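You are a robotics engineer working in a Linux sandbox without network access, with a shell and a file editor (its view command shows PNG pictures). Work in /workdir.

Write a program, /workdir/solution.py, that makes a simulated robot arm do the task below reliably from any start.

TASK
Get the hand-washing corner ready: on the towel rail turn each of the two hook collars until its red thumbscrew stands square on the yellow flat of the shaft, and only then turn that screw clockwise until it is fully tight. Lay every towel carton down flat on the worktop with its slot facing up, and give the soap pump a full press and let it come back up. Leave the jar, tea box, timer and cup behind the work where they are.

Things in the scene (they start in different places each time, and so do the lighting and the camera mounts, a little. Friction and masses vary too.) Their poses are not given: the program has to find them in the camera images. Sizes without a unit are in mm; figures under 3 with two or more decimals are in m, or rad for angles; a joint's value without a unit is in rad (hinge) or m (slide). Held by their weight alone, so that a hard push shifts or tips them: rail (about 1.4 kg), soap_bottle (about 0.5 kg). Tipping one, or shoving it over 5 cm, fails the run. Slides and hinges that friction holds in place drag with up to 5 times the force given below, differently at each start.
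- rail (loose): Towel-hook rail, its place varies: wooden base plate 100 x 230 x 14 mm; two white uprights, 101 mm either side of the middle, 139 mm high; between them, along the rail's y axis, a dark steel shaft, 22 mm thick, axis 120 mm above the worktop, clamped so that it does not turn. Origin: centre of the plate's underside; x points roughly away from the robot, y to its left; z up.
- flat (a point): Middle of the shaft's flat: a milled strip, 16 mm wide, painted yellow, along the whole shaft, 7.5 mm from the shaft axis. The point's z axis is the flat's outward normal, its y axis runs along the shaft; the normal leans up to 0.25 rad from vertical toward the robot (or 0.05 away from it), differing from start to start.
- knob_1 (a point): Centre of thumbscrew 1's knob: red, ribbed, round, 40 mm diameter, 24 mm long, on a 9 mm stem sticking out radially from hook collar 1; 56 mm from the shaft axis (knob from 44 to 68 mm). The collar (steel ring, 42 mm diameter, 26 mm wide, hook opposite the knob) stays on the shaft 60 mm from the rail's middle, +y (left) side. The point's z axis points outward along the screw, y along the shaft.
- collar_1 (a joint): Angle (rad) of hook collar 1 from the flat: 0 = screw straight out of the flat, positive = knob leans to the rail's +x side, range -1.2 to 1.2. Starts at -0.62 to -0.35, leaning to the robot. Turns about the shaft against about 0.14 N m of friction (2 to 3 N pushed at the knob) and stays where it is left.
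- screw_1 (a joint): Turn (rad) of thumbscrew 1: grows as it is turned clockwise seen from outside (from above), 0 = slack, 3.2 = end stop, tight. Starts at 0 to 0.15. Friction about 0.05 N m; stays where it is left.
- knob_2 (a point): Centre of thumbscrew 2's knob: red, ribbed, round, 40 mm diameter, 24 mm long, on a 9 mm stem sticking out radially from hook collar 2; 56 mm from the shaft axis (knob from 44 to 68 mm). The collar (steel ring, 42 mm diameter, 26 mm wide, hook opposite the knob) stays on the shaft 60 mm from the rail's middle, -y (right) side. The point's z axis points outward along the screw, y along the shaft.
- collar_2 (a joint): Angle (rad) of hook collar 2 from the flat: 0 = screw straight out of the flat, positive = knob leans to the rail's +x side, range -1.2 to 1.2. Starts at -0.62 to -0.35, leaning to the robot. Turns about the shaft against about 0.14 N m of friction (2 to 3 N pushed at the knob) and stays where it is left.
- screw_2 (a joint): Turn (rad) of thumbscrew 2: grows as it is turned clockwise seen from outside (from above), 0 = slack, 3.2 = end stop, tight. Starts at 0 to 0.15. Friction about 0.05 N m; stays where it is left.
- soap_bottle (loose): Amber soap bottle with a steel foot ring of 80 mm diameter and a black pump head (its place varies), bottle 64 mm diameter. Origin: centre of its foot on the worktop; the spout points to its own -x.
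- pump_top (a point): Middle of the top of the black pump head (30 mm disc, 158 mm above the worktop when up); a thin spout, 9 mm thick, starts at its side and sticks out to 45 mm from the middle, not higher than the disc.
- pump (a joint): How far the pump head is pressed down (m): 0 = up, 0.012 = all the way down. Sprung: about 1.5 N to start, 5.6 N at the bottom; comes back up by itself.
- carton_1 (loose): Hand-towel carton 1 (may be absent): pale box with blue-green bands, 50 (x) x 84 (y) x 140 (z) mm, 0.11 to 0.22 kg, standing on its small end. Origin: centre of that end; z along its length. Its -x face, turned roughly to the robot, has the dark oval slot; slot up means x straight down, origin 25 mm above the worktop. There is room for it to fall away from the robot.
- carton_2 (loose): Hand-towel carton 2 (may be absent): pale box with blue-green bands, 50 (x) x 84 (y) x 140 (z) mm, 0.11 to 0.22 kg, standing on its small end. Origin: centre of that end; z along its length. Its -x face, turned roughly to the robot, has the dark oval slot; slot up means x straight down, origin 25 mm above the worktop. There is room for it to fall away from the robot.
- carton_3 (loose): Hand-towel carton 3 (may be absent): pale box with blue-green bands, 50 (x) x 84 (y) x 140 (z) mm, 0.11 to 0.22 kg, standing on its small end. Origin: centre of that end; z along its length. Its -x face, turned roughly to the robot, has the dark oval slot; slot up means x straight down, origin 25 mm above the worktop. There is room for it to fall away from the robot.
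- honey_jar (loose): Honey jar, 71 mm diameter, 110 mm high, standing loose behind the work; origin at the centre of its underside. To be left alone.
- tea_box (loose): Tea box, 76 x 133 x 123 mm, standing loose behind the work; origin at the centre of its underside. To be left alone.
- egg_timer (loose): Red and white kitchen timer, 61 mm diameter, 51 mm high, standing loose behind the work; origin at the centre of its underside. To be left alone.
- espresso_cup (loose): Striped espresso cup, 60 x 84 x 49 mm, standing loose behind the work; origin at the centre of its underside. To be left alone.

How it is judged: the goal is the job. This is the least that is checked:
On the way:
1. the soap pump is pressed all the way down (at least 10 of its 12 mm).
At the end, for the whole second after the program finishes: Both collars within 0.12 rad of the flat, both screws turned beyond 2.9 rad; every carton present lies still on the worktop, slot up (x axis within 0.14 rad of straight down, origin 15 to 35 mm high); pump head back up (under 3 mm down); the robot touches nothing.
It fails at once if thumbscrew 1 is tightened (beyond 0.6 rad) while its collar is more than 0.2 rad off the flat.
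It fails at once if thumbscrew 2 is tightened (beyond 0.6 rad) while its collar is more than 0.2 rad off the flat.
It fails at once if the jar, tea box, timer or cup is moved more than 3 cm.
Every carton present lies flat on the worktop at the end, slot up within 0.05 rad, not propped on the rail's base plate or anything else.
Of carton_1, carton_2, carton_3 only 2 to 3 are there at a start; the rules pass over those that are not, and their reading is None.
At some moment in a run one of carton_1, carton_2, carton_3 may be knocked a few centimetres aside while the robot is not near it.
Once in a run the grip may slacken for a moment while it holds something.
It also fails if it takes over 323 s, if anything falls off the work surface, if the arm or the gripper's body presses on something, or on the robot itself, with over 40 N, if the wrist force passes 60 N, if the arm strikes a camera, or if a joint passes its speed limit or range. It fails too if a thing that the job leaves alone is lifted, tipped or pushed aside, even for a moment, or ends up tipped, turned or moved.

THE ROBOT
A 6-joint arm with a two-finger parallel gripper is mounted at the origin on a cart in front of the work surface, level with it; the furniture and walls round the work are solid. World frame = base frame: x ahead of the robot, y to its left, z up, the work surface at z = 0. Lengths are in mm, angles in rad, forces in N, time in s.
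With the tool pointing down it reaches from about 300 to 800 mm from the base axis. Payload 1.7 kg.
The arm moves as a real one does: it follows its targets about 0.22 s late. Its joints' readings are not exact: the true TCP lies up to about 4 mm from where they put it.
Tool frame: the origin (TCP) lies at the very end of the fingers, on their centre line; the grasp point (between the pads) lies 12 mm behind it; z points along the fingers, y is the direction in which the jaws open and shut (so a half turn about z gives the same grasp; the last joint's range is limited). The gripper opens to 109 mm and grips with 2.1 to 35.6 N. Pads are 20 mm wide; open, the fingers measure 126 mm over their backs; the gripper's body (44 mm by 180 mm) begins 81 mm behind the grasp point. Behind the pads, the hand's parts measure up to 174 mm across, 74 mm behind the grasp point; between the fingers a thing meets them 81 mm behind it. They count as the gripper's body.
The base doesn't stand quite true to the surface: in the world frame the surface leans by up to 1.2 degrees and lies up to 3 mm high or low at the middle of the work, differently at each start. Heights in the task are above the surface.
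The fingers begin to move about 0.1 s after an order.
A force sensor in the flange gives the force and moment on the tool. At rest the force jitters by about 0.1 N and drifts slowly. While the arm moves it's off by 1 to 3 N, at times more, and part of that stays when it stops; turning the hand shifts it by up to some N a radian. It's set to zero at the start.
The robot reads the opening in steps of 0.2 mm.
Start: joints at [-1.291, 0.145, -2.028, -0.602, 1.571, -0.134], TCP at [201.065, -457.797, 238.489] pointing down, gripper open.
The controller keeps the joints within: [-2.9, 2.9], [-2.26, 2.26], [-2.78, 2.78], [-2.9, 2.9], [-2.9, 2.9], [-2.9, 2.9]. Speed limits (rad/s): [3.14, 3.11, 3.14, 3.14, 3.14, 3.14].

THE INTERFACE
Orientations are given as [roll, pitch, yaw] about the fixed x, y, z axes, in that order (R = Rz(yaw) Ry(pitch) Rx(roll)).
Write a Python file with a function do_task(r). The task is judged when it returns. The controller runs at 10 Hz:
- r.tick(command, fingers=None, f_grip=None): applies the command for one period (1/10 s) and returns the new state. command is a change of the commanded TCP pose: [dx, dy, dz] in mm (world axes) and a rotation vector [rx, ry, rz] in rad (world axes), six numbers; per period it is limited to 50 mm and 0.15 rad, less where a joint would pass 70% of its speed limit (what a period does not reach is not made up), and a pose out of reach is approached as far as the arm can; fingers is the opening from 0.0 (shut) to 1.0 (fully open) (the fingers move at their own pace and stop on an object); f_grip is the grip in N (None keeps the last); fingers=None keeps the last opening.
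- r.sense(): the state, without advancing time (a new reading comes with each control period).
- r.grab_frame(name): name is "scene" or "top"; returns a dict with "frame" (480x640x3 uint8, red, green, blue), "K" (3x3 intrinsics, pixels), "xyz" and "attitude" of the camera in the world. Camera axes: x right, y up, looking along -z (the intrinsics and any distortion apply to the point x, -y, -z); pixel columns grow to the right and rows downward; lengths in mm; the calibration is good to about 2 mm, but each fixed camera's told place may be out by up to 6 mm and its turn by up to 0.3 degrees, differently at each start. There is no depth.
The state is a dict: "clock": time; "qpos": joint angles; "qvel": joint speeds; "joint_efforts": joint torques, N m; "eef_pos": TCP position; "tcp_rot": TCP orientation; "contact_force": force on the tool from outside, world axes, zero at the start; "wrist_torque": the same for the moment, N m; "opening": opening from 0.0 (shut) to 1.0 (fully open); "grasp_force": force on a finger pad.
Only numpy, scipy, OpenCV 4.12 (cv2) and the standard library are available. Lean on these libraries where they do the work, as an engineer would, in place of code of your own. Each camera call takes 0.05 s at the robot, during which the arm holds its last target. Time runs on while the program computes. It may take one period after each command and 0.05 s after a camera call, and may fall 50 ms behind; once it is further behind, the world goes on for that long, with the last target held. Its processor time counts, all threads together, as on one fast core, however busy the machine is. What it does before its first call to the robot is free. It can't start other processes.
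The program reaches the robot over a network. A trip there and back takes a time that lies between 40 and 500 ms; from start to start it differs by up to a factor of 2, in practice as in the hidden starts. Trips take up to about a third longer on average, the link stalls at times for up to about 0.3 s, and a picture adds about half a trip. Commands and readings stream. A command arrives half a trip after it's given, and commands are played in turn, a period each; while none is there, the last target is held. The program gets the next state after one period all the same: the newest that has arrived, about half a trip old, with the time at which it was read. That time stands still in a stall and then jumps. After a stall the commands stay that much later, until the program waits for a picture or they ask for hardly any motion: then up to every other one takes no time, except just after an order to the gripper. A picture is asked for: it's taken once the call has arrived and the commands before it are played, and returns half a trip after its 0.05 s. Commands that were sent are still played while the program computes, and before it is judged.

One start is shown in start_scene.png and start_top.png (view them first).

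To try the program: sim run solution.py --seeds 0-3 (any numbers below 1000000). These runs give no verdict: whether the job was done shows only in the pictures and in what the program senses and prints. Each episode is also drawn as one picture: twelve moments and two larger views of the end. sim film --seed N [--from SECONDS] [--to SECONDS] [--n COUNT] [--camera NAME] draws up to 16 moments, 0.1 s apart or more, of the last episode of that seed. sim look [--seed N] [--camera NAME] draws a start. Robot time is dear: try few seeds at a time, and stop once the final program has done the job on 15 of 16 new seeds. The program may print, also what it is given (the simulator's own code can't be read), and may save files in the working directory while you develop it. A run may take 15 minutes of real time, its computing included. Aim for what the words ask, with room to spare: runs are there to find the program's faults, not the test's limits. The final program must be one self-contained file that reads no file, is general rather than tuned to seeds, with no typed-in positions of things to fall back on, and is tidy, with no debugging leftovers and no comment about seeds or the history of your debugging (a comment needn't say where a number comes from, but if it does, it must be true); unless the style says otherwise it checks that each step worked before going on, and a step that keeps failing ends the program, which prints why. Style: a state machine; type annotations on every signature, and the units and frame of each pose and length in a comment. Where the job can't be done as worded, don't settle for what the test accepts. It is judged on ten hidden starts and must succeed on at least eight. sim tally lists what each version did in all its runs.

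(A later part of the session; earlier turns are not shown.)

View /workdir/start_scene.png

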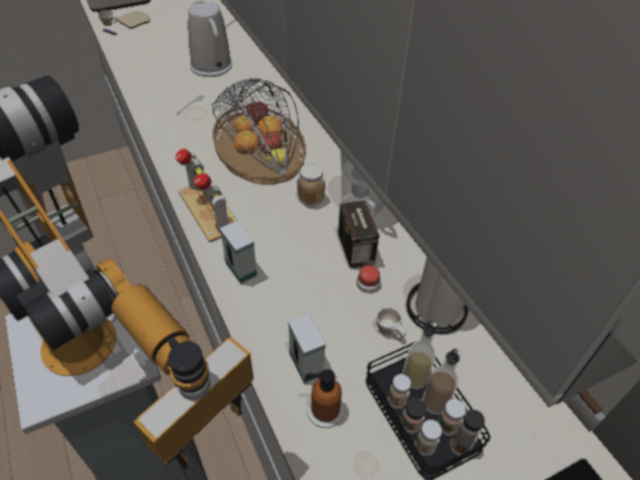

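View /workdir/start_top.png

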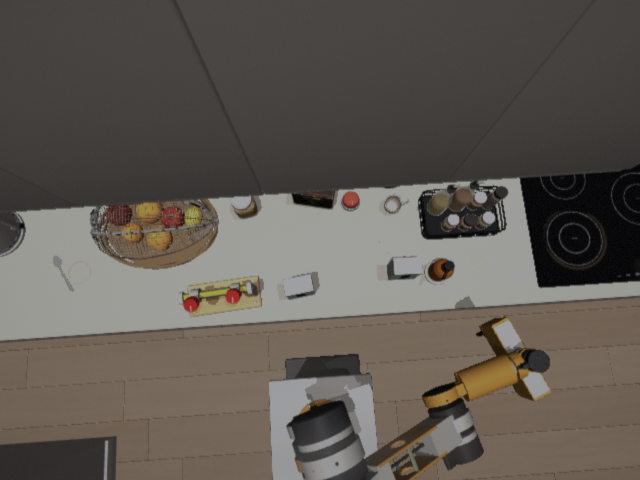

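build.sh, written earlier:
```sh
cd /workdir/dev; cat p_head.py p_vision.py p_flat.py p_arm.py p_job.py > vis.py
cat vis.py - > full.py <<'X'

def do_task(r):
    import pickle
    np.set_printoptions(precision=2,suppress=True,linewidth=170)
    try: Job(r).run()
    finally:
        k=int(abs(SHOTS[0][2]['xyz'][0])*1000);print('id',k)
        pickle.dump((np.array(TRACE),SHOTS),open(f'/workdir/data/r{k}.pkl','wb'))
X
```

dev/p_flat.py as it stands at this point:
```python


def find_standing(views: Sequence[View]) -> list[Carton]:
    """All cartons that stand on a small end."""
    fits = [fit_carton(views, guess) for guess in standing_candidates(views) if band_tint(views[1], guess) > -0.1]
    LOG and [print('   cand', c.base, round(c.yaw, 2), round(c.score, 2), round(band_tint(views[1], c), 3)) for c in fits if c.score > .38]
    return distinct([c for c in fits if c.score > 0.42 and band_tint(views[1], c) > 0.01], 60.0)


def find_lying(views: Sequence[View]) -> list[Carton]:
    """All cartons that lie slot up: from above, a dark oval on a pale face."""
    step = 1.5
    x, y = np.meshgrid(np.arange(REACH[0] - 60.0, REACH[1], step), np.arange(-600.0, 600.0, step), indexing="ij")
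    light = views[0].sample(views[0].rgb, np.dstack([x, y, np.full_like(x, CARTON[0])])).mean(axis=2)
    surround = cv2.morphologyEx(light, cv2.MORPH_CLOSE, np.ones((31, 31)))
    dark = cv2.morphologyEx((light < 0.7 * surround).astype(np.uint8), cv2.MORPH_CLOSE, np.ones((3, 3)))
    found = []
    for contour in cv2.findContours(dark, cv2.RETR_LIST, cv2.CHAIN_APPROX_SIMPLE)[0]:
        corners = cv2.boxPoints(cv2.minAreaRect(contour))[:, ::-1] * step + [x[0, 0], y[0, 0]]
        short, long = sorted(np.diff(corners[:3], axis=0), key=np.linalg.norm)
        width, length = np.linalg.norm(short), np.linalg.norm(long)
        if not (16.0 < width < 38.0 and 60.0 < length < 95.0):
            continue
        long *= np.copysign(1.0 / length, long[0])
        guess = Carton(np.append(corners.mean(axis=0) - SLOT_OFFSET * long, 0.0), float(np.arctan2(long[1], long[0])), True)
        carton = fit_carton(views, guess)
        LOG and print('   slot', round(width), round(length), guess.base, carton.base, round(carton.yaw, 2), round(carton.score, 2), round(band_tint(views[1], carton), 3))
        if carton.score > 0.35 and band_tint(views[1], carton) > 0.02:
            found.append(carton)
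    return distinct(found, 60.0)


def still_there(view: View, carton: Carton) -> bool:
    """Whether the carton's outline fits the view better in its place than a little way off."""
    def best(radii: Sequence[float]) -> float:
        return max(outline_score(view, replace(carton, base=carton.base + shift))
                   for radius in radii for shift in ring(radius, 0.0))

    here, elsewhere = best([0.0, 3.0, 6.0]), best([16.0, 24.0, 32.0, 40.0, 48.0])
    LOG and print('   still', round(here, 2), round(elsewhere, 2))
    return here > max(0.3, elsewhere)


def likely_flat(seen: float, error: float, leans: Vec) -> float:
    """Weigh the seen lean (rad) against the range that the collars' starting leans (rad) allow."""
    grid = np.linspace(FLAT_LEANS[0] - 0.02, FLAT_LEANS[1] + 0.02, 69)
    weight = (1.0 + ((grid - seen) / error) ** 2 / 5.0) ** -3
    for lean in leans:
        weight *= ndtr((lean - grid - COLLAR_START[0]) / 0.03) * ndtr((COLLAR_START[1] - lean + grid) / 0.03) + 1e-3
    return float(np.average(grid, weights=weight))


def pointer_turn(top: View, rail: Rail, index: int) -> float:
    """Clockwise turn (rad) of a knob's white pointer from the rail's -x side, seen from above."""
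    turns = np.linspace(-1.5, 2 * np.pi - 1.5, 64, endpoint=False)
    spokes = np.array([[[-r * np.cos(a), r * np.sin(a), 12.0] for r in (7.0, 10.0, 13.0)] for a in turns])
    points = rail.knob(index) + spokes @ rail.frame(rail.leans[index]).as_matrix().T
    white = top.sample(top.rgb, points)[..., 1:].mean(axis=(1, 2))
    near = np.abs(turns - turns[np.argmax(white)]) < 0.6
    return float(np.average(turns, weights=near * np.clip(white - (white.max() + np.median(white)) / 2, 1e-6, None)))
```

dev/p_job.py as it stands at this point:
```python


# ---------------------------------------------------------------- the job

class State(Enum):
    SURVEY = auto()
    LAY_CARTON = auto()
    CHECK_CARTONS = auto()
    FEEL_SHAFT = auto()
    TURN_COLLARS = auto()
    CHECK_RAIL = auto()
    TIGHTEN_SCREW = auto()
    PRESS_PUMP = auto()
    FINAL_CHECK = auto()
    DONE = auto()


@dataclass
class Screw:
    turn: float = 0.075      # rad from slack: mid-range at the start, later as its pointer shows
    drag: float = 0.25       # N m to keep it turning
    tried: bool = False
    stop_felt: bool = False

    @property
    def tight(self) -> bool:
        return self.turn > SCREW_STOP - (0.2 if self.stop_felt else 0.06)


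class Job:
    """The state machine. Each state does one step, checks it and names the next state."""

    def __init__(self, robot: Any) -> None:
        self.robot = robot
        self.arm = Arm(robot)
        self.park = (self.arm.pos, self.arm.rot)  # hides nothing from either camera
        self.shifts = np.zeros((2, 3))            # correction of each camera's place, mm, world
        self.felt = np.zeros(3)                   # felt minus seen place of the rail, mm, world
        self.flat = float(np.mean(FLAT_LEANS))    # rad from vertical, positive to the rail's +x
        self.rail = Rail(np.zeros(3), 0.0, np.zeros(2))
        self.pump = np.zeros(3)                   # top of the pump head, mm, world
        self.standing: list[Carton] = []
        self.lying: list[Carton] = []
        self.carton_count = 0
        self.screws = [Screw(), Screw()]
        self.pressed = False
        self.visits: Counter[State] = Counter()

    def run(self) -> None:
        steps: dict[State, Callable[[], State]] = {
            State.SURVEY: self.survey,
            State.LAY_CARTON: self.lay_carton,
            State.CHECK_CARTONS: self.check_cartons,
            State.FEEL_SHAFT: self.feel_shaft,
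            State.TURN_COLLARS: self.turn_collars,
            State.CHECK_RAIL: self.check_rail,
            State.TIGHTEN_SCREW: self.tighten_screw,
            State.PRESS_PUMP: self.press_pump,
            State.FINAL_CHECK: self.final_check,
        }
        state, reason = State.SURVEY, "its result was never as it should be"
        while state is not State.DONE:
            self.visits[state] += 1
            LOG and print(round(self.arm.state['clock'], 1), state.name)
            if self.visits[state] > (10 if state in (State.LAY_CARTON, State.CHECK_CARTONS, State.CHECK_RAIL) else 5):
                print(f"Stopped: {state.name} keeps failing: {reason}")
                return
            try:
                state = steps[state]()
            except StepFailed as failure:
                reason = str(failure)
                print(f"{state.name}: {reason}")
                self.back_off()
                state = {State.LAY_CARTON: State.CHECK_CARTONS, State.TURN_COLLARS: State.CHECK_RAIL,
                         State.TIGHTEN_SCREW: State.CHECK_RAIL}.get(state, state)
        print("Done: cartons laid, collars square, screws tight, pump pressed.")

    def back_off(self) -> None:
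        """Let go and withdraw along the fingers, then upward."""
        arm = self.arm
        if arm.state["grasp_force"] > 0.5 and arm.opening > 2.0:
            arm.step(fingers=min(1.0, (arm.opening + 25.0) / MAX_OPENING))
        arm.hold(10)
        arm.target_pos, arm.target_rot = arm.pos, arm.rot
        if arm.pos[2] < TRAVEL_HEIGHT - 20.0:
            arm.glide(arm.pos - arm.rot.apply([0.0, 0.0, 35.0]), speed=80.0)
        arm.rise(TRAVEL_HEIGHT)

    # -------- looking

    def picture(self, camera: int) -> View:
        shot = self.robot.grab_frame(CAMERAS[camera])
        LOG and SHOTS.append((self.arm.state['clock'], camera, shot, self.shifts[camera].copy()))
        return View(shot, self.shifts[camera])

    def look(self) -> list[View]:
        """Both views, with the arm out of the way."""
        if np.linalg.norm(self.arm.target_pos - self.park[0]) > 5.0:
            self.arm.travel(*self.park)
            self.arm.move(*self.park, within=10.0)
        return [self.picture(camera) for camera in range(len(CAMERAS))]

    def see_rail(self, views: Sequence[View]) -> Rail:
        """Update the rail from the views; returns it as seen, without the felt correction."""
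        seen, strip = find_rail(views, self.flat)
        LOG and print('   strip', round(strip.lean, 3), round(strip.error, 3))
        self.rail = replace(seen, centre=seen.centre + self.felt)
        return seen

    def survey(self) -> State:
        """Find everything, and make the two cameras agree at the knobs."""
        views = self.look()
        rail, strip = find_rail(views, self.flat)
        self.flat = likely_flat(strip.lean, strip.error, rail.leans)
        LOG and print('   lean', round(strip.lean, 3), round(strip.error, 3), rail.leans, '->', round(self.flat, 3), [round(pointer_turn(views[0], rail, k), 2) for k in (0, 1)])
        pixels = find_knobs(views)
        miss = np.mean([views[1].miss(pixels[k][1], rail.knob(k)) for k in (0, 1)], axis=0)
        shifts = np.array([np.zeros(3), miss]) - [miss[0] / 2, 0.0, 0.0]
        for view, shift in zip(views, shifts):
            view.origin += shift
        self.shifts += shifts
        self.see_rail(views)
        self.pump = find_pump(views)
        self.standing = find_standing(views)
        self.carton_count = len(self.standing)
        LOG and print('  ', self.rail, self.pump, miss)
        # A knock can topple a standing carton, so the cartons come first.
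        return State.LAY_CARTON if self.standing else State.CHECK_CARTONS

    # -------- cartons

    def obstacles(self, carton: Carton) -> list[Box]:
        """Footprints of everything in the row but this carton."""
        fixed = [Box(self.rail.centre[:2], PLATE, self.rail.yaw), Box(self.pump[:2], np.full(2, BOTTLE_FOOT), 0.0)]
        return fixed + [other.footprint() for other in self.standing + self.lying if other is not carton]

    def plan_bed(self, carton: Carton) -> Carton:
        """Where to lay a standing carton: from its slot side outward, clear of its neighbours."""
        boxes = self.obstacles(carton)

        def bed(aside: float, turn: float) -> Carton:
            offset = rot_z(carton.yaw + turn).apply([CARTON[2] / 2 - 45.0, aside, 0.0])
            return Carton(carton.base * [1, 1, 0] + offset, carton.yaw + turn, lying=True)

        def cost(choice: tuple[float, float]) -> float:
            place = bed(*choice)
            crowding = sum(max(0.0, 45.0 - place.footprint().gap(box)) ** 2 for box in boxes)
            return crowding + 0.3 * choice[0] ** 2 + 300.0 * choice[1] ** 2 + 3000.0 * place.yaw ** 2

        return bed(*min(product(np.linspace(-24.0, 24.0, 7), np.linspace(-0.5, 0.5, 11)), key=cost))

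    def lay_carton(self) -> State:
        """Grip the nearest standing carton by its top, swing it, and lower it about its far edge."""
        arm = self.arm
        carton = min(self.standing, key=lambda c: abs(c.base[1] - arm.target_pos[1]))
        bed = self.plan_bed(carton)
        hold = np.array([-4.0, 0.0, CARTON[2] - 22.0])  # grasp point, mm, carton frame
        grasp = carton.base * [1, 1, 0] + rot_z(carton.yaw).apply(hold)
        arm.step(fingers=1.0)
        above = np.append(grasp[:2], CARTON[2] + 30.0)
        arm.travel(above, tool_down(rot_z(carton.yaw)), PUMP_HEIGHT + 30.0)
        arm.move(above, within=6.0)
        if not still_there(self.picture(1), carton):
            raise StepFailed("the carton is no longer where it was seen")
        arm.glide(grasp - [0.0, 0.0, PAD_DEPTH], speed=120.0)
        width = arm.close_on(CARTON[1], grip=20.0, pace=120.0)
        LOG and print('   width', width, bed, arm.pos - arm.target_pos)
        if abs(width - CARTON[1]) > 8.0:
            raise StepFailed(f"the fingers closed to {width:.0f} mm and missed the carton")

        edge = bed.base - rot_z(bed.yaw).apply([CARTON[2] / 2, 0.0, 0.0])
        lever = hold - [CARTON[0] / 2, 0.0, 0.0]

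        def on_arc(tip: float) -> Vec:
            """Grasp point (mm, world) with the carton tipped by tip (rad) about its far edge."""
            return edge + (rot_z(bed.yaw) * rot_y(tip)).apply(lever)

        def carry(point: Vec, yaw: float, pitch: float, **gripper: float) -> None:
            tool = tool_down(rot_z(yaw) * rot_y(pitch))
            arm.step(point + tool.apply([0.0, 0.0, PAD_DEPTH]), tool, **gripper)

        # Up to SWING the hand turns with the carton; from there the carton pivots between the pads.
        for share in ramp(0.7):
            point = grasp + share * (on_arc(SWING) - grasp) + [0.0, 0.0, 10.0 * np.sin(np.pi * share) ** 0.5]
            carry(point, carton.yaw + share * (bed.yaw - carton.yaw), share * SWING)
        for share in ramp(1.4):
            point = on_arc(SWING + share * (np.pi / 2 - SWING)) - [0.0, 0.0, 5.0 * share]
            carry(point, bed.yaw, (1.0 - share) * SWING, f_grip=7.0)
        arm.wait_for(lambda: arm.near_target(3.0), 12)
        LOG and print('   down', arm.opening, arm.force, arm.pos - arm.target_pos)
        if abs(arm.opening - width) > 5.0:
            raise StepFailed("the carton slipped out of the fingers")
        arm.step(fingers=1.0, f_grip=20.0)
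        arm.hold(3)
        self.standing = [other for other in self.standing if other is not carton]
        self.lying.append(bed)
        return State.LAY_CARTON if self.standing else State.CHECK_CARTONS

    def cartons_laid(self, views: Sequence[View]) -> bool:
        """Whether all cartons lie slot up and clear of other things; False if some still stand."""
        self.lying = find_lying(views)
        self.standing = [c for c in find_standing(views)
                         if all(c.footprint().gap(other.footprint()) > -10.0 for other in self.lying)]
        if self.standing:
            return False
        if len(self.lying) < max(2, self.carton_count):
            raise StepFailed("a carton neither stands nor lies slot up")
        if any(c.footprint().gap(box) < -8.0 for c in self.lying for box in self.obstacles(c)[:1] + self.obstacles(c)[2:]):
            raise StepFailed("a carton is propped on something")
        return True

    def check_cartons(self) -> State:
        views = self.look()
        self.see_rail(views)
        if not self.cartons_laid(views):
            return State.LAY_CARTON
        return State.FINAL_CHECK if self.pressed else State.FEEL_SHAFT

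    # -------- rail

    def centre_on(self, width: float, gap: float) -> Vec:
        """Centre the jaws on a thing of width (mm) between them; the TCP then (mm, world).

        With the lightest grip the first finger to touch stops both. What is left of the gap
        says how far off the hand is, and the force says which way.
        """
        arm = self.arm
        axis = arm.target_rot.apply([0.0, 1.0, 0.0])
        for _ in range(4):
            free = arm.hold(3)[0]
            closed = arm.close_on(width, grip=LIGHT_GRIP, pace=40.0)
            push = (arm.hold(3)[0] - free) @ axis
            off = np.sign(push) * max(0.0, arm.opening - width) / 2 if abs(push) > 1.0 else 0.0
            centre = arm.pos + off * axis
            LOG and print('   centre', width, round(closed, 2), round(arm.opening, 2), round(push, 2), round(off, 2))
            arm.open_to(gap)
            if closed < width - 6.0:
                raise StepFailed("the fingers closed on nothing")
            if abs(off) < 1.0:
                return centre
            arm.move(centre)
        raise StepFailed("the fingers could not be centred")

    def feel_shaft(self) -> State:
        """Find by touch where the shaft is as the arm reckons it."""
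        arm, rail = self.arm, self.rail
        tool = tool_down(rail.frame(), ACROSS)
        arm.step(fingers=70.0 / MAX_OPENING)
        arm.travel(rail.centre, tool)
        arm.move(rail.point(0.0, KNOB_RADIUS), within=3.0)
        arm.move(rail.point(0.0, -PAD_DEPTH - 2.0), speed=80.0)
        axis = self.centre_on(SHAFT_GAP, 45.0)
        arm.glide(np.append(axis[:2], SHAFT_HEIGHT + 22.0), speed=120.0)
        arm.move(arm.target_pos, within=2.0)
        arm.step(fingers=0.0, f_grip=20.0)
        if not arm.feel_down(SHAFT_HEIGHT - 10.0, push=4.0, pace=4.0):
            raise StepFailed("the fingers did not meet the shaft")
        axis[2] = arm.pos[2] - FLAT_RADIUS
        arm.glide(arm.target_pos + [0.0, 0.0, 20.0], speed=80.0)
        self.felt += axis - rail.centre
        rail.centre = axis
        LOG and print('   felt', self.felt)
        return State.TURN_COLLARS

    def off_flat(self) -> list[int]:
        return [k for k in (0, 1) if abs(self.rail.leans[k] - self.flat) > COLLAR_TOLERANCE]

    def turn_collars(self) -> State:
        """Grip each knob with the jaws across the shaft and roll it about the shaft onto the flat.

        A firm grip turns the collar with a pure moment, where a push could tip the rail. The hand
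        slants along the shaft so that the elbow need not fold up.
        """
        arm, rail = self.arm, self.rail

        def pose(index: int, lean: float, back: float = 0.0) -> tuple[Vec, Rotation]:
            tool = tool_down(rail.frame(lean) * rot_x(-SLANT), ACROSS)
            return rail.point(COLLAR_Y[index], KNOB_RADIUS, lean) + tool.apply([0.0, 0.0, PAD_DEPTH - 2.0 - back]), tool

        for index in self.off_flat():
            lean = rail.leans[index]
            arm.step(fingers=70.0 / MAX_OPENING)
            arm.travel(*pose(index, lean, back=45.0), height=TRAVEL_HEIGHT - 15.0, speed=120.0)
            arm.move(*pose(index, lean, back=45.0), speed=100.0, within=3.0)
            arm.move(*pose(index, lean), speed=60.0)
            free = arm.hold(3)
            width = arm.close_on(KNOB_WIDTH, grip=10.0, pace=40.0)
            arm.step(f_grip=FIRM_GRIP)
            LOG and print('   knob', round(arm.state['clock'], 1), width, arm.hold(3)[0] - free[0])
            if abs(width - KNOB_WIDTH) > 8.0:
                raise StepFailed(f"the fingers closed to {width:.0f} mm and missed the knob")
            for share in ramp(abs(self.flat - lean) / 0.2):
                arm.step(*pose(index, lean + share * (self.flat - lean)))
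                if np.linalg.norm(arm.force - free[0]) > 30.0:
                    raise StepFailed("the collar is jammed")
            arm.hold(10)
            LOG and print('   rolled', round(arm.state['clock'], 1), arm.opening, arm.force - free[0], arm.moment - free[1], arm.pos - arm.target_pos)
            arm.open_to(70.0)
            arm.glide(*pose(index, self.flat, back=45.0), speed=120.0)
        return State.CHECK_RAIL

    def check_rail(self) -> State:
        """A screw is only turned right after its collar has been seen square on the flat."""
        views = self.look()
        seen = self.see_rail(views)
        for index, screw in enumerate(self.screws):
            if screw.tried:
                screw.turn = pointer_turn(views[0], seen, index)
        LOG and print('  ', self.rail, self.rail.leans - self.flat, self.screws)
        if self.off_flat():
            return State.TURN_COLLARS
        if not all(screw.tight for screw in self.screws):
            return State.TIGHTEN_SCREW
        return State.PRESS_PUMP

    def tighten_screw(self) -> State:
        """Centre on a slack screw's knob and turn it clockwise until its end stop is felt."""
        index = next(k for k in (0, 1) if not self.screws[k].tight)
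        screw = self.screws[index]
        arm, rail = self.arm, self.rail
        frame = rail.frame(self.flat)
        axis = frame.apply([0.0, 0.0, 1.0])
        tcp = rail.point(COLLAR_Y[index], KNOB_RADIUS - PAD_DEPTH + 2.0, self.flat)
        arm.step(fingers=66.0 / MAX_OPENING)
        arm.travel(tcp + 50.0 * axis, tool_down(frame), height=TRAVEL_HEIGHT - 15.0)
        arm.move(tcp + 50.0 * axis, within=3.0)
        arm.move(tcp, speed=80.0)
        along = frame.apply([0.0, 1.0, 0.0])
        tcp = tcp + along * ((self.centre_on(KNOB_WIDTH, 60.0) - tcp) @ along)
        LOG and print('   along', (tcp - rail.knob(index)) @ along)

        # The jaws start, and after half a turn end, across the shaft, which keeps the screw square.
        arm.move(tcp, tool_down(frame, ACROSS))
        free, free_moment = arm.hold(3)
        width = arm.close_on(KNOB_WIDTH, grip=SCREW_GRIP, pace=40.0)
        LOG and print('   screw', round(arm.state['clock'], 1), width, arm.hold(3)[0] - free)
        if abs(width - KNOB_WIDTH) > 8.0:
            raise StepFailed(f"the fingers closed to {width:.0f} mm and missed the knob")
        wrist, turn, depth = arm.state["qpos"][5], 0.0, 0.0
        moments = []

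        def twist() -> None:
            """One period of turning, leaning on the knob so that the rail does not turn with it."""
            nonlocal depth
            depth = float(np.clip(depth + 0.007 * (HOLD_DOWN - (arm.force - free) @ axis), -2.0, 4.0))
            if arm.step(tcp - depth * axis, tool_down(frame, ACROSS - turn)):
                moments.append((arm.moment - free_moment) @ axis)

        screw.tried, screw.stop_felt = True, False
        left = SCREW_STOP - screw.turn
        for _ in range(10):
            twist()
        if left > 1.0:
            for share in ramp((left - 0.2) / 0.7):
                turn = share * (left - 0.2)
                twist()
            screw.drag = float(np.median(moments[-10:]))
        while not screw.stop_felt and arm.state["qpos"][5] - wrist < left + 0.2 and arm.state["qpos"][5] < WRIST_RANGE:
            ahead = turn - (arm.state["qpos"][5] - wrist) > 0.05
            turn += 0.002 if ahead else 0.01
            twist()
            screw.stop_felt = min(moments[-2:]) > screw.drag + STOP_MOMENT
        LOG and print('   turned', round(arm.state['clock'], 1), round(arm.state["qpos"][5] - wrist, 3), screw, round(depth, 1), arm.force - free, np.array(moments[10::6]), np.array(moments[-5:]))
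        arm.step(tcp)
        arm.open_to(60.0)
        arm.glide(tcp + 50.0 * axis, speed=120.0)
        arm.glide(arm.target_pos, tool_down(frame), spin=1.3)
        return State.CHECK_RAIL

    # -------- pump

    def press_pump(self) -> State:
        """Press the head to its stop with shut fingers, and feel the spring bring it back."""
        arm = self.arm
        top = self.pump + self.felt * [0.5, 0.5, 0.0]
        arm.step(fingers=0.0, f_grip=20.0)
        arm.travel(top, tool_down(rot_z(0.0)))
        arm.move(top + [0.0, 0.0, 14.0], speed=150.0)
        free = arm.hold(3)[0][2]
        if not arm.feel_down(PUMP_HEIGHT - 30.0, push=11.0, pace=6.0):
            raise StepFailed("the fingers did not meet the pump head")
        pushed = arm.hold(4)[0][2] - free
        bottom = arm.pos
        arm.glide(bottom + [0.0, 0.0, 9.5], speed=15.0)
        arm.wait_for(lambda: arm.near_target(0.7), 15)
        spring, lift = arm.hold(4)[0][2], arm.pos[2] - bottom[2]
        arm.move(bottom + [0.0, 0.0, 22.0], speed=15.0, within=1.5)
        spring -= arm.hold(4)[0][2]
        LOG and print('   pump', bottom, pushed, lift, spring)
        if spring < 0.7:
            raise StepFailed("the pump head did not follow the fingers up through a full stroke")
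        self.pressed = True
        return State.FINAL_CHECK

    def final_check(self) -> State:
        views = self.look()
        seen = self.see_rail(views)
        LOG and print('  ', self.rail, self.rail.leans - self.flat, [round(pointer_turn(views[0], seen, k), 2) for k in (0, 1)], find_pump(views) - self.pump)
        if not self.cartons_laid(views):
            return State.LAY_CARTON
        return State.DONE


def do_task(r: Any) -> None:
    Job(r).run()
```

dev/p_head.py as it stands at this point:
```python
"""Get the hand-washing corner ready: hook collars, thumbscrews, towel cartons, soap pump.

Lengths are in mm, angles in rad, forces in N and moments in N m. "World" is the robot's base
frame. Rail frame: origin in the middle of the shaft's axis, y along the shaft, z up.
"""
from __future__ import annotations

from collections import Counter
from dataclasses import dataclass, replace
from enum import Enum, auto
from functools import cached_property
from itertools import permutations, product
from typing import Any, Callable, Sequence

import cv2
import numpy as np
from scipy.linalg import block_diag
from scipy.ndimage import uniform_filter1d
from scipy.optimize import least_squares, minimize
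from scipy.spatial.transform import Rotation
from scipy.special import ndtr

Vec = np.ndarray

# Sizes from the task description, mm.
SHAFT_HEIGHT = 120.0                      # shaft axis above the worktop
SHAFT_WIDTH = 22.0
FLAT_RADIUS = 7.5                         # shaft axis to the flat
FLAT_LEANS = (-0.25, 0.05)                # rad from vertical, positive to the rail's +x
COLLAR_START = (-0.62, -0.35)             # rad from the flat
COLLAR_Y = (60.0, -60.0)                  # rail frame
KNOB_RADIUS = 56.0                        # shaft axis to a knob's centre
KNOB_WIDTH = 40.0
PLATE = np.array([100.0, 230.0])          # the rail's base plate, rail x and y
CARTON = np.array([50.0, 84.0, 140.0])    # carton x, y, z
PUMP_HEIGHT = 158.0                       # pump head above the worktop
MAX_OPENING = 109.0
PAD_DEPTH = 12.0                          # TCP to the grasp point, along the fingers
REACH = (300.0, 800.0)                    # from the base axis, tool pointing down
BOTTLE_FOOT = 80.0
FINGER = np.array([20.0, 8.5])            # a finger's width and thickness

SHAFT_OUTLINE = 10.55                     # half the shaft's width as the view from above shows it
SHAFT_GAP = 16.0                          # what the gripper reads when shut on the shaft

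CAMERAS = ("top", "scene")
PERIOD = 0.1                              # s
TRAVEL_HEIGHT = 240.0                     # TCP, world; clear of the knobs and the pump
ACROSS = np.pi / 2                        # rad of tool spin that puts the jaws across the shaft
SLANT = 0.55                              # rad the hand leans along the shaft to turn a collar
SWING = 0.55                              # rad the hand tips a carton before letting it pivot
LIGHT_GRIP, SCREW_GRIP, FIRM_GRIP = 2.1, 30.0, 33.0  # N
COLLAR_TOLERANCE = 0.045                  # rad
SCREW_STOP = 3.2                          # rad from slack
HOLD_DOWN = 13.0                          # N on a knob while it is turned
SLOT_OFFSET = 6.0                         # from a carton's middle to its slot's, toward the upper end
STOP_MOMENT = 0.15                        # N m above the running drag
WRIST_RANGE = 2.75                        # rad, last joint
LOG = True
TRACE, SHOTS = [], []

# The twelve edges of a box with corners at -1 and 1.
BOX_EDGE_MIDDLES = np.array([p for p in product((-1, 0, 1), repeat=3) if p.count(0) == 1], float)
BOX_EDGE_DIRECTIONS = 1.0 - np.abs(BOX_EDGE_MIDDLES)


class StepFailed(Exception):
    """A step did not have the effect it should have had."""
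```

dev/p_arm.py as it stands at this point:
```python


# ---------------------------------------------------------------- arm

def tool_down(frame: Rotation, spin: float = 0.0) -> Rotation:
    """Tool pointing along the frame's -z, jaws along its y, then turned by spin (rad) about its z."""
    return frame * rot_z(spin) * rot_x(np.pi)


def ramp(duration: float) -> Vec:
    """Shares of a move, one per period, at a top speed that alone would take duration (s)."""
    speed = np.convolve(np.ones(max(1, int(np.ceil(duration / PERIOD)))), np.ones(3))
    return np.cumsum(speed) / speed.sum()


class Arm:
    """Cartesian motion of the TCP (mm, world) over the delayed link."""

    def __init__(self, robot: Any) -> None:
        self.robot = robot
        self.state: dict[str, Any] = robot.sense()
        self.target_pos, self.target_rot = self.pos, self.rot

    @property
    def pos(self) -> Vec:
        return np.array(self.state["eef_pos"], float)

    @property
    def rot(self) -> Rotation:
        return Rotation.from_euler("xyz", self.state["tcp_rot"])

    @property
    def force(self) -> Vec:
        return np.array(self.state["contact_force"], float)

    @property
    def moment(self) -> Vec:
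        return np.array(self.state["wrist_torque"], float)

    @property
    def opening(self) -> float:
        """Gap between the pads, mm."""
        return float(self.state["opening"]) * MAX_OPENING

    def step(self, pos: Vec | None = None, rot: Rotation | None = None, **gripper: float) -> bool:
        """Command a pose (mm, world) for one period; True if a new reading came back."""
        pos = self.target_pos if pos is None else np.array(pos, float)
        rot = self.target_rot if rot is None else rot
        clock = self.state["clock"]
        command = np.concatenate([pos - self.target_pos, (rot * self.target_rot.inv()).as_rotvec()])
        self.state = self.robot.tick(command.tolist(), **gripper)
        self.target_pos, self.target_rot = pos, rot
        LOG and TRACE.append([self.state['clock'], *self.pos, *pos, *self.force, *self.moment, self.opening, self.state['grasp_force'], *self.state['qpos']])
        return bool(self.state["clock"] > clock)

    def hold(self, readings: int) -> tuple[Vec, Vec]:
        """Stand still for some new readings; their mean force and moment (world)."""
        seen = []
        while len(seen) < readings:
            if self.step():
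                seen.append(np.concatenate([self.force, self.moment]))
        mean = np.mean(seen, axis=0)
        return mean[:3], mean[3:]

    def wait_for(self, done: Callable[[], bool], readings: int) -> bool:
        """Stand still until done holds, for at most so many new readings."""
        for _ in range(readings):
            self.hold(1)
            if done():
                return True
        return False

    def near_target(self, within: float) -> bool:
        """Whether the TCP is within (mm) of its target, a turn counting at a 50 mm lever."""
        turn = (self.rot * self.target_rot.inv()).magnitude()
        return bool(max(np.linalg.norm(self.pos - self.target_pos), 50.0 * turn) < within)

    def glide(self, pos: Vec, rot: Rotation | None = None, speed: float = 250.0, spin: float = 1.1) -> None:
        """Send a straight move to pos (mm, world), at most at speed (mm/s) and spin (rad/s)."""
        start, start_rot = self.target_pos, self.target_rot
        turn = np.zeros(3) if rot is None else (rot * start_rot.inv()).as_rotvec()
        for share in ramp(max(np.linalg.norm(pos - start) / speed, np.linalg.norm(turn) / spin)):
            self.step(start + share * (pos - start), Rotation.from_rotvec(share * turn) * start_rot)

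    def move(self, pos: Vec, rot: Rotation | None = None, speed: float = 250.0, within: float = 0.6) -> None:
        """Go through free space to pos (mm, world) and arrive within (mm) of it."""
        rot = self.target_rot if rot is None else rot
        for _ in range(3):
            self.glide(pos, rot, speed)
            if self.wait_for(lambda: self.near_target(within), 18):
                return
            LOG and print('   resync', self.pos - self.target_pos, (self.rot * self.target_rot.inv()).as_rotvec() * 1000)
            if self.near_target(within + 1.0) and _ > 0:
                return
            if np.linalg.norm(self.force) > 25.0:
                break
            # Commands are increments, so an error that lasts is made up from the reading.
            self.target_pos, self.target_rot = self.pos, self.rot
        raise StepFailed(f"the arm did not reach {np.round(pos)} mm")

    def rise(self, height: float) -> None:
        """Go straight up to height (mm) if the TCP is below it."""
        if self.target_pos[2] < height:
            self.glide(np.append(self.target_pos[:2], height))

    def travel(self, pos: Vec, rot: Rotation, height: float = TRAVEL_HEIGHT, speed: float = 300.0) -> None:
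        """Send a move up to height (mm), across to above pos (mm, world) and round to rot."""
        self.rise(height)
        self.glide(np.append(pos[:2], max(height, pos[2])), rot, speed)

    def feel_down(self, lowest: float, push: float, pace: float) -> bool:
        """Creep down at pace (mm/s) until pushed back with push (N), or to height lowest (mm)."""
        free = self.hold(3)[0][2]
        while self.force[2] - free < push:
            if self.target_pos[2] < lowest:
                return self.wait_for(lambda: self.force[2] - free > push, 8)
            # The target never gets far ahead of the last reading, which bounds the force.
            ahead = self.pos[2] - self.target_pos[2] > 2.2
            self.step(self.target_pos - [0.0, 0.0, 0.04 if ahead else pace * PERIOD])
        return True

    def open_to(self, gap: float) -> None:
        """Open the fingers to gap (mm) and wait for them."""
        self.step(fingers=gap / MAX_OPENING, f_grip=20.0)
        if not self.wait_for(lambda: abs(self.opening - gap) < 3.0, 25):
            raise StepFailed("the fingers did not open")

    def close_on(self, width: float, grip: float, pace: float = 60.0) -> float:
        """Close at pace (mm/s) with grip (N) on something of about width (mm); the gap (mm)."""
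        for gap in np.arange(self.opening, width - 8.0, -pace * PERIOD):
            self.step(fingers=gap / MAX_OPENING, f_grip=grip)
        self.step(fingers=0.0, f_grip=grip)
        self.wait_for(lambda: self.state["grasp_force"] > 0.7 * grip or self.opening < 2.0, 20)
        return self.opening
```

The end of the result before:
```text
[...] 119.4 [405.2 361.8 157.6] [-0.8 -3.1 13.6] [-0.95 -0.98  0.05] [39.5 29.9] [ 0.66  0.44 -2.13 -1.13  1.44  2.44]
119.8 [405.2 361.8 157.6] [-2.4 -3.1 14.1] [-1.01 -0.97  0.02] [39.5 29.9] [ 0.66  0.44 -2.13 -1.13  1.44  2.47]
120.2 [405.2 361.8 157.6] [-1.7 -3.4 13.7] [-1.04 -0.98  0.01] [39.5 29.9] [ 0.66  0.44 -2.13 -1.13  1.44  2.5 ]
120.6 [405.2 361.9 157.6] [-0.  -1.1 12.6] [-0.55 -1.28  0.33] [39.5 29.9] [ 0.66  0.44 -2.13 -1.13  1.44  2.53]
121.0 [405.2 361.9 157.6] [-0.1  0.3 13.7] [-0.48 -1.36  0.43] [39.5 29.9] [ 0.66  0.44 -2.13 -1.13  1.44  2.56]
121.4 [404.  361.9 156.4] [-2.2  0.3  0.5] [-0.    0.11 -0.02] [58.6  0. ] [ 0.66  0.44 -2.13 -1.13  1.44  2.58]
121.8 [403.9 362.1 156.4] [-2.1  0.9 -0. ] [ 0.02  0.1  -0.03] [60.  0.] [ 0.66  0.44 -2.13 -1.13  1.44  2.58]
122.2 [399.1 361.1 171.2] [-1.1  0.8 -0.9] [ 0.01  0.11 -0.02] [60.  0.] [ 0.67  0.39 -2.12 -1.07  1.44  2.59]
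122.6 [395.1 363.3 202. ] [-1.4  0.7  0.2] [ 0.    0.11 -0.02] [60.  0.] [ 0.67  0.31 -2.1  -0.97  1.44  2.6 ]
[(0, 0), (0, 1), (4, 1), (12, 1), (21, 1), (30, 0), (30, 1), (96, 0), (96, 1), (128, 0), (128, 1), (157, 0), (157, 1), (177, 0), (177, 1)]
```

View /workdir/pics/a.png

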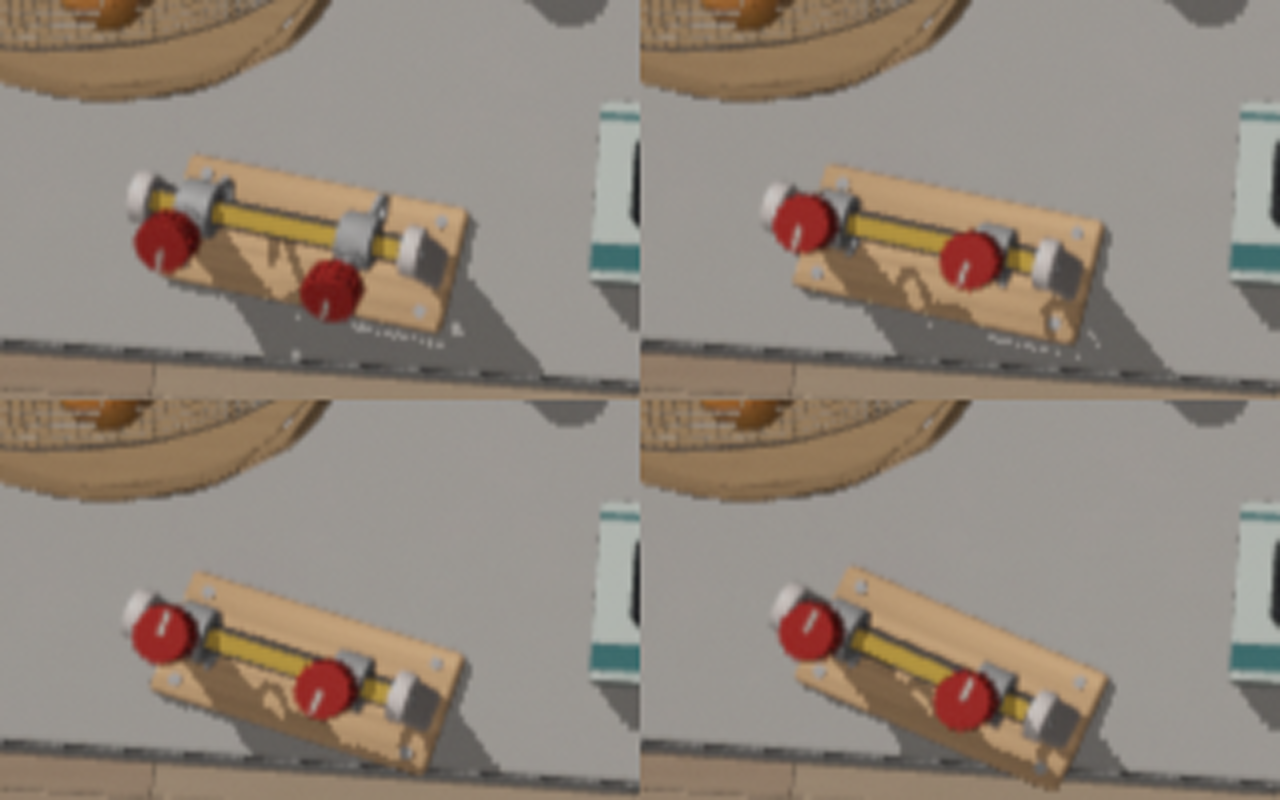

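```bash
cd /workdir/dev; python3 - <<'E'
v=open('p_vision.py').read();f=open('p_flat.py').read();j=open('p_job.py').read();h=open('p_head.py').read();a=open('p_arm.py').read()
def rep(s,x,y):
    assert x in s,x
    return s.replace(x,y)
f=rep(f,"16.0 < width < 38.0 and 60.0 < length < 95.0","20.0 < width < 36.0 and 64.0 < length < 86.0")
f=rep(f,"        carton = fit_carton(views, guess)\n","        if band_tint(views[1], guess) < -0.1:\n            continue\n        carton = fit_carton(views, guess)\n")
i0=j.index("    def feel_shaft");i1=j.index("    def off_flat")
j=j[:i0]+'''    def feel_rail(self) -> State:
        """Touch a knob and the shaft to learn how the arm's reckoning differs from the camera's."""
        arm, rail = self.arm, self.rail
        tcp = rail.knob(1) - [0.0, 0.0, PAD_DEPTH - 2.0]
        arm.step(fingers=72.0 / MAX_OPENING)
        arm.travel(tcp, tool_down(rail.frame()))
        arm.move(tcp + [0.0, 0.0, 45.0], within=3.0)
        arm.move(tcp, speed=80.0)
        knob = self.centre_on(KNOB_WIDTH, 60.0)

        arm.travel(rail.centre, tool_down(rail.frame(), ACROSS), height=TRAVEL_HEIGHT - 25.0, speed=120.0)
        arm.move(rail.point(0.0, KNOB_RADIUS), within=3.0)
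        arm.move(rail.point(0.0, -PAD_DEPTH - 2.0), speed=80.0)
        shaft = self.centre_on(SHAFT_GAP, 40.0)
        arm.move(np.append(shaft[:2], SHAFT_HEIGHT + 22.0), speed=120.0, within=2.0)
        arm.step(fingers=0.0, f_grip=20.0)
        if not arm.feel_down(SHAFT_HEIGHT - 10.0, push=4.0, pace=4.0):
            raise StepFailed("the fingers did not meet the shaft")
        shaft[2] = arm.pos[2] - FLAT_RADIUS

        # Even a light touch can slide the rail, so compare with where it is seen afterwards.
        views = self.look()
        seen = self.see_rail(views)
        to_rail = seen.frame().inv()
        offset = to_rail.apply(shaft - seen.centre)
        offset[1] = to_rail.apply(knob - seen.knob(1))[1]
        if np.linalg.norm(offset) > 25.0:
            raise StepFailed("the rail is not felt where it is seen")
        self.felt = seen.frame().apply(offset)
        self.rail = replace(seen, centre=seen.centre + self.felt)
        LOG and print('   felt', self.felt, seen)
        return State.TURN_COLLARS

'''+j[i1:]
j=j.replace("FEEL_SHAFT","FEEL_RAIL").replace("self.feel_shaft","self.feel_rail")
i0=j.index("        arm.travel(tcp + 50.0 * axis, tool_down(frame)");i1=j.index("        free, free_moment")
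j=j[:i0]+'''        # The jaws start, and after half a turn end, across the shaft, which keeps the screw square.
        arm.travel(tcp + 50.0 * axis, tool_down(frame, ACROSS), height=TRAVEL_HEIGHT - 15.0)
        arm.move(tcp + 50.0 * axis, within=3.0)
        arm.move(tcp, speed=80.0)
'''+j[i1:]
j=rep(j,"Centre on a slack screw's knob and","Grip a slack screw's knob and")
j=rep(j,"0.007 * (HOLD_DOWN - (arm.force - free) @ axis), -2.0, 4.0","0.011 * (HOLD_DOWN - (arm.force - free) @ axis), -2.0, 5.0")
j=rep(j,"for _ in range(10):\n            twist()","for _ in range(15):\n            twist()")
j=rep(j,"wrist) > 0.05\n            turn += 0.002 if ahead else 0.01","wrist) > 0.035\n            turn += 0.001 if ahead else 0.007")
j=rep(j,"self.felt * [0.5, 0.5, 0.0]","self.felt * [0.7, 0.7, 0.0]")
h=rep(h,"SHAFT_GAP = 16.0","SHAFT_GAP = 17.0");h=rep(h,"STOP_MOMENT = 0.15","STOP_MOMENT = 0.12");h=rep(h,"HOLD_DOWN = 13.0","HOLD_DOWN = 16.0")
a=rep(a,'''        self.step(fingers=0.0, f_grip=grip)
''','''        self.step(fingers=0.0, f_grip=grip)
''')
for n,s in (('vision',v),('flat',f),('job',j),('head',h),('arm',a)):open(f'p_{n}.py','w').write(s)
E
sh build.sh; cd ..; sim film --seed 11 --from 10 --to 30 --n 16; sim run dev/full.py --seeds 11,9 2>&1 | grep -vE "cand|still|width"
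```

View /workdir/pics/part_4_11.png

```text
picture: /workdir/pics/part_4_11.png
seed 11: ran (173.22 s, 2.73 s of it while the program computed)
  peaks (forces smoothed over 0.04 s; joint_speed as a share of its limit): {'wrist_N': 23.19, 'joint_speed': 0.48}
  printed:
    0.0 SURVEY
       lean -0.177 0.03 [-0.56 -0.78] -> -0.181 [-0.02, 0.13]
       strip -0.176 0.03
       Rail(centre=array([411.32, 298.35, 120.  ]), yaw=-0.13363250849473438, leans=array([-0.57, -0.8 ])) [ 428. -434.  158.] [-0.6   4.47  4.95]
    0.0 LAY_CARTON
       down 84.07469203897776 [ 1.85 -0.34  0.75] [-0.46  2.18  2.  ]
    9.4 LAY_CARTON
       down 84.07469203897776 [ 1.13  0.27 -0.44] [-1.26  1.82  1.1 ]
    17.6 LAY_CARTON
       down 84.07469203897776 [1.49 0.55 0.53] [-1.94  1.54  1.22]
    25.9 CHECK_CARTONS
       strip -0.175 0.03
       slot 28 75 [ 514.5  -257.25    0.  ] [ 511.63 -255.92    3.45] 0.03 0.53 0.118
       slot 28 74 [ 477.73 -109.13    0.  ] [ 475.66 -109.34    5.27] 0.02 0.51 0.115
       slot 28 74 [465.76  34.96   0.  ] [464.28  35.76   1.98] 0.03 0.52 0.129
    29.9 FEEL_RAIL
       resync [ 0.11 -0.46  0.83] [-0.59 -1.91  0.02]
       centre 40.0 43.34 40.04 -1.97 -0.02
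       centre 17.0 16.99 16.99 0.53 0.0
       strip -0.184 0.028
       felt [10.32  0.52 -7.93] Rail(centre=array([401.1 , 298.13, 120.  ]), yaw=-0.13437793105891832, leans=array([-0.57, -0.79]))
    62.4 TURN_COLLARS
       knob 75.3 39.87047251332965 [ 0.05 -0.21 -0.02]
       rolled 78.8 39.52377275234418 [ 3.97 -1.99  3.16] [-0.81 -1.39  0.39] [0.13 0.01 0.17]
       knob 86.7 39.87047251332965 [ 2.25  0.05 -1.25]
       rolled 91.3 39.52377275234418 [ 4.78 -1.28  4.57] [-0.91 -1.77  0.22] [ 0.7 -0.1  0.9]
    92.7 CHECK_RAIL
       strip -0.165 0.028
       Rail(centre=array([413.49, 299.08, 112.07]), yaw=-0.12884047811178423, leans=array([-0.19, -0.21])) [-0.01 -0.03] [Screw(turn=0.075, drag=0.25, tried=False, stop_felt=False), Screw(turn=0.075, drag=0.25, tried=False, stop_felt=False)]
    96.4 TIGHTEN_SCREW
       screw 104.7 39.52377275234418 [-0.15 -0.37  0.44]
       turned 118.6 3.226 Screw(turn=0.075, drag=0.2228081924762631, tried=True, stop_felt=np.True_) 5.0 [ 1.67 -0.39 12.58] [-0.09 -0.15  0.21  0.22  0.21  0.23  0.24  0.22  0.21  0.19  0.21  0.19  0.19  0.2   0.2   0.21  0.2   0.2   0.19  0.19  0.19] [0.19 0.19 0.31 0.42 0.54]
    121.6 CHECK_RAIL
       strip -0.188 0.028
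       Rail(centre=array([413.63, 299.04, 112.07]), yaw=-0.1704542641251174, leans=array([-0.18, -0.21])) [-0.   -0.03] [Screw(turn=3.2869736899278585, drag=0.2228081924762631, tried=True, stop_felt=np.True_), Screw(turn=0.075, drag=0.25, tried=False, stop_felt=False)]
    125.8 TIGHTEN_SCREW
       screw 133.8 39.697122632836916 [ 1.27 -0.46 -1.54]
       turned 143.5 3.061 Screw(turn=0.075, drag=0.14263816698974718, tried=True, stop_felt=np.True_) 5.0 [-1.05 -1.42 12.57] [0.07 0.12 0.12 0.12 0.15 0.14 0.16 0.15 0.13 0.11 0.11 0.11 0.12 0.12 0.31] [0.12 0.11 0.15 0.31 0.31]
    146.5 CHECK_RAIL
       strip -0.169 0.032
       Rail(centre=array([417.84, 298.7 , 112.07]), yaw=-0.1864352829886073, leans=array([-0.18, -0.19])) [-0.   -0.01] [Screw(turn=3.2909637111612637, drag=0.2228081924762631, tried=True, stop_felt=np.True_), Screw(turn=3.1979572954176856, drag=0.14263816698974718, tried=True, stop_felt=np.True_)]
    150.2 PRESS_PUMP
       pump [ 436.41 -435.06  144.13] 13.296247596832565 9.472540237432185 2.1166333996367035
    167.8 FINAL_CHECK
       strip -0.169 0.032
       Rail(centre=array([417.84, 298.69, 112.07]), yaw=-0.1859757411003812, leans=array([-0.18, -0.19])) [-0.   -0.01] [3.29, 3.2] [0. 2. 0.]
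       slot 28 75 [ 514.5  -257.25    0.  ] [ 511.55 -255.99    3.21] 0.03 0.53 0.121
       slot 28 74 [ 477.75 -108.75    0.  ] [ 475.68 -109.22    4.98] 0.02 0.51 0.118
       slot 28 74 [465.76  34.96   0.  ] [464.39  36.     1.19] 0.02 0.52 0.124
    Done: cartons laid, collars square, screws tight, pump pressed.
    id 262208
seed 9: ran (163.12 s, 2.91 s of it while the program computed)
  peaks (forces smoothed over 0.04 s; joint_speed as a share of its limit): {'wrist_N': 21.45, 'joint_speed': 0.46}
  printed:
    0.0 SURVEY
       lean -0.039 0.028 [-0.41 -0.43] -> -0.023 [0.11, 0.01]
       strip -0.038 0.028
       Rail(centre=array([458.25, 290.29, 120.  ]), yaw=0.27358014201660735, leans=array([-0.4 , -0.42])) [ 427. -423.  158.] [10.17 -5.07 -3.15]
    0.0 LAY_CARTON
       down 84.07469203897776 [-1.22  2.96 -1.28] [-0.36  2.24  0.69]
    9.4 LAY_CARTON
       down 84.07469203897776 [-1.43  1.85 -1.09] [-0.82  1.81  0.62]
    17.4 LAY_CARTON
       down 84.07469203897776 [-1.25  2.35 -0.96] [-2.21 -0.28  1.98]
    25.4 CHECK_CARTONS
       strip -0.039 0.028
       slot 26 72 [504.    56.25   0.  ] [503.56  58.4   -4.44] -0.01 0.52 0.108
       slot 27 74 [ 503.25 -261.      0.  ] [ 502.84 -261.03   -3.41] -0.0 0.56 0.09
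       slot 27 72 [ 496.48 -115.85    0.  ] [ 495.52 -117.11   -1.83] -0.04 0.5 0.091
    29.4 FEEL_RAIL
       resync [ 0.12 -0.45  0.81] [ 0.23 -1.97  0.02]
       centre 40.0 42.99 40.04 1.51 0.02
       centre 17.0 16.99 16.99 -1.68 -0.0
       strip -0.053 0.028
       felt [-0.66 -3.8  -3.2 ] Rail(centre=array([458.78, 293.98, 120.  ]), yaw=0.2704819341623, leans=array([-0.4 , -0.42]))
    59.5 TURN_COLLARS
       knob 71.9 39.87047251332965 [-1.86 -0.23  3.59]
       rolled 75.3 39.52377275234418 [-1.83  0.66  6.26] [-0.17 -0.73 -0.12] [ 0.11 -0.01  0.3 ]
       knob 82.5 39.87047251332965 [ 2.12 -0.01  2.19]
       rolled 86.0 39.52377275234418 [ 2.64 -1.53  5.32] [-0.44 -1.06  0.4 ] [1.29 0.16 0.83]
    87.2 CHECK_RAIL
       strip -0.034 0.028
       Rail(centre=array([459.13, 290.54, 116.8 ]), yaw=0.2798335034313507, leans=array([-0.04, -0.04])) [-0.01 -0.01] [Screw(turn=0.075, drag=0.25, tried=False, stop_felt=False), Screw(turn=0.075, drag=0.25, tried=False, stop_felt=False)]
    91.2 TIGHTEN_SCREW
       screw 98.9 39.697122632836916 [ 1.03  0.14 -0.41]
       turned 109.3 3.111 Screw(turn=0.075, drag=0.3024490601548376, tried=True, stop_felt=np.True_) 5.0 [ 5.88 -1.66 12.47] [-0.04 -0.12  0.2   0.24  0.23  0.26  0.29  0.29  0.33  0.3   0.3   0.3   0.31  0.31  0.3 ] [0.3  0.31 0.32 0.51 0.54]
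    112.2 CHECK_RAIL
       strip -0.044 0.028
       Rail(centre=array([459.06, 291.41, 116.8 ]), yaw=0.22939688260462487, leans=array([-0.04, -0.04])) [-0.02 -0.02] [Screw(turn=3.2583939256406556, drag=0.3024490601548376, tried=True, stop_felt=np.True_), Screw(turn=0.075, drag=0.25, tried=False, stop_felt=False)]
    116.2 TIGHTEN_SCREW
       screw 123.9 39.52377275234418 [-2.11 -0.55  1.99]
       turned 136.5 3.206 Screw(turn=0.075, drag=0.2957601549946697, tried=True, stop_felt=np.True_) 4.0 [ 1.15 -4.61 14.41] [0.11 0.16 0.19 0.2  0.24 0.27 0.3  0.28 0.28 0.29 0.31 0.31 0.3  0.3  0.29 0.28 0.28 0.3  0.29] [0.31 0.29 0.38 0.5  0.55]
    139.4 CHECK_RAIL
       strip -0.032 0.028
       Rail(centre=array([462.42, 292.95, 116.8 ]), yaw=0.20433663270156383, leans=array([-0.04, -0.02])) [-0.02  0.  ] [Screw(turn=3.302737373490715, drag=0.3024490601548376, tried=True, stop_felt=np.True_), Screw(turn=3.2895819363260923, drag=0.2957601549946697, tried=True, stop_felt=np.True_)]
    143.1 PRESS_PUMP
       pump [ 427.46 -426.86  149.42] 11.85345072190219 9.43605245066928 1.479021274834108
    158.2 FINAL_CHECK
       strip -0.032 0.028
       Rail(centre=array([462.42, 292.93, 116.8 ]), yaw=0.20449436499246942, leans=array([-0.04, -0.02])) [-0.02  0.  ] [3.3, 3.29] [ 5. -3.  0.]
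       slot 26 72 [504.    56.25   0.  ] [503.58  57.56  -4.  ] 0.0 0.52 0.115
       slot 27 74 [ 503.25 -261.      0.  ] [ 502.81 -261.17   -3.17] -0.0 0.56 0.09
       slot 27 74 [441.75 -66.     0.  ] [439.82 -66.61  -0.83] -0.03 0.54 0.094
    Done: cartons laid, collars square, screws tight, pump pressed.
    id 288959
seed 9 drawn, picture: /workdir/pics/film_25_9.png
seed 11 drawn, picture: /workdir/pics/film_25_11.png
2 run
```

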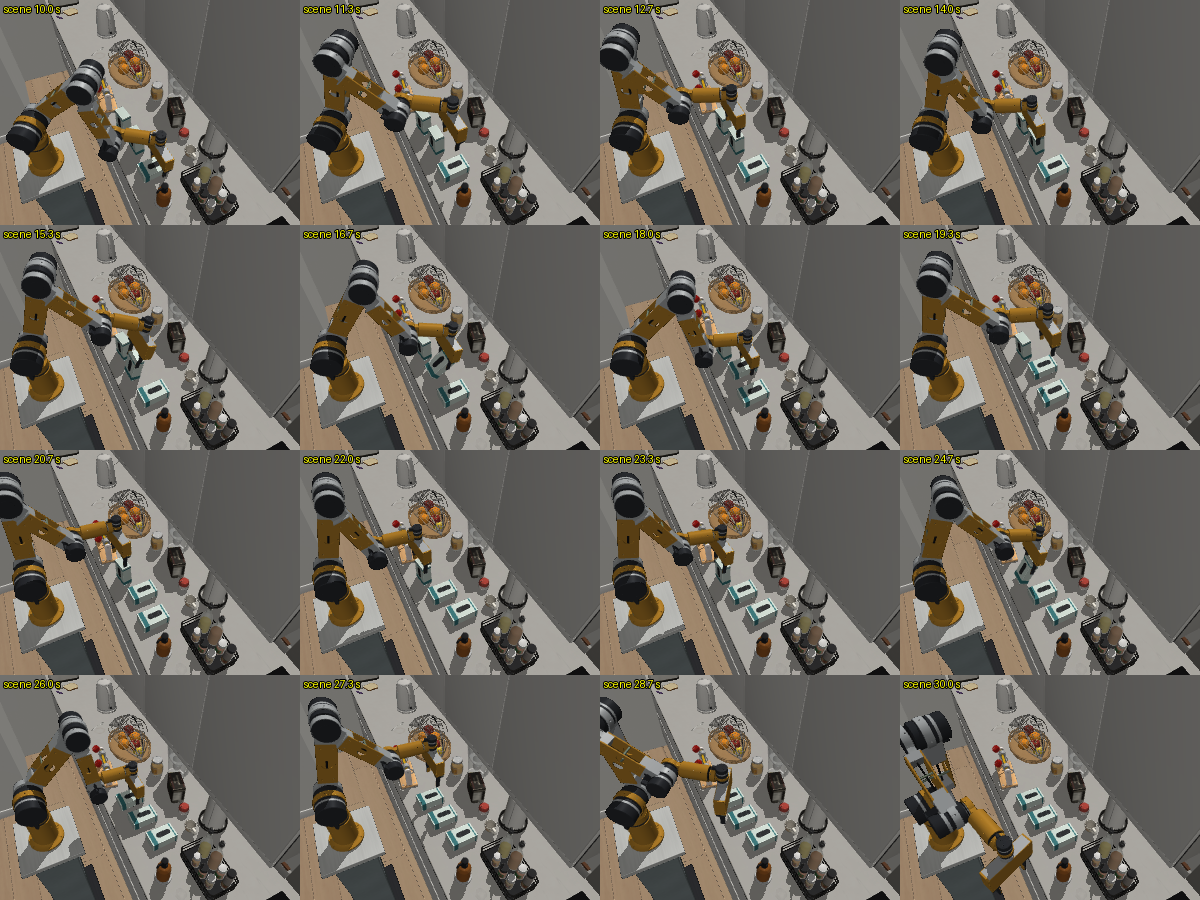

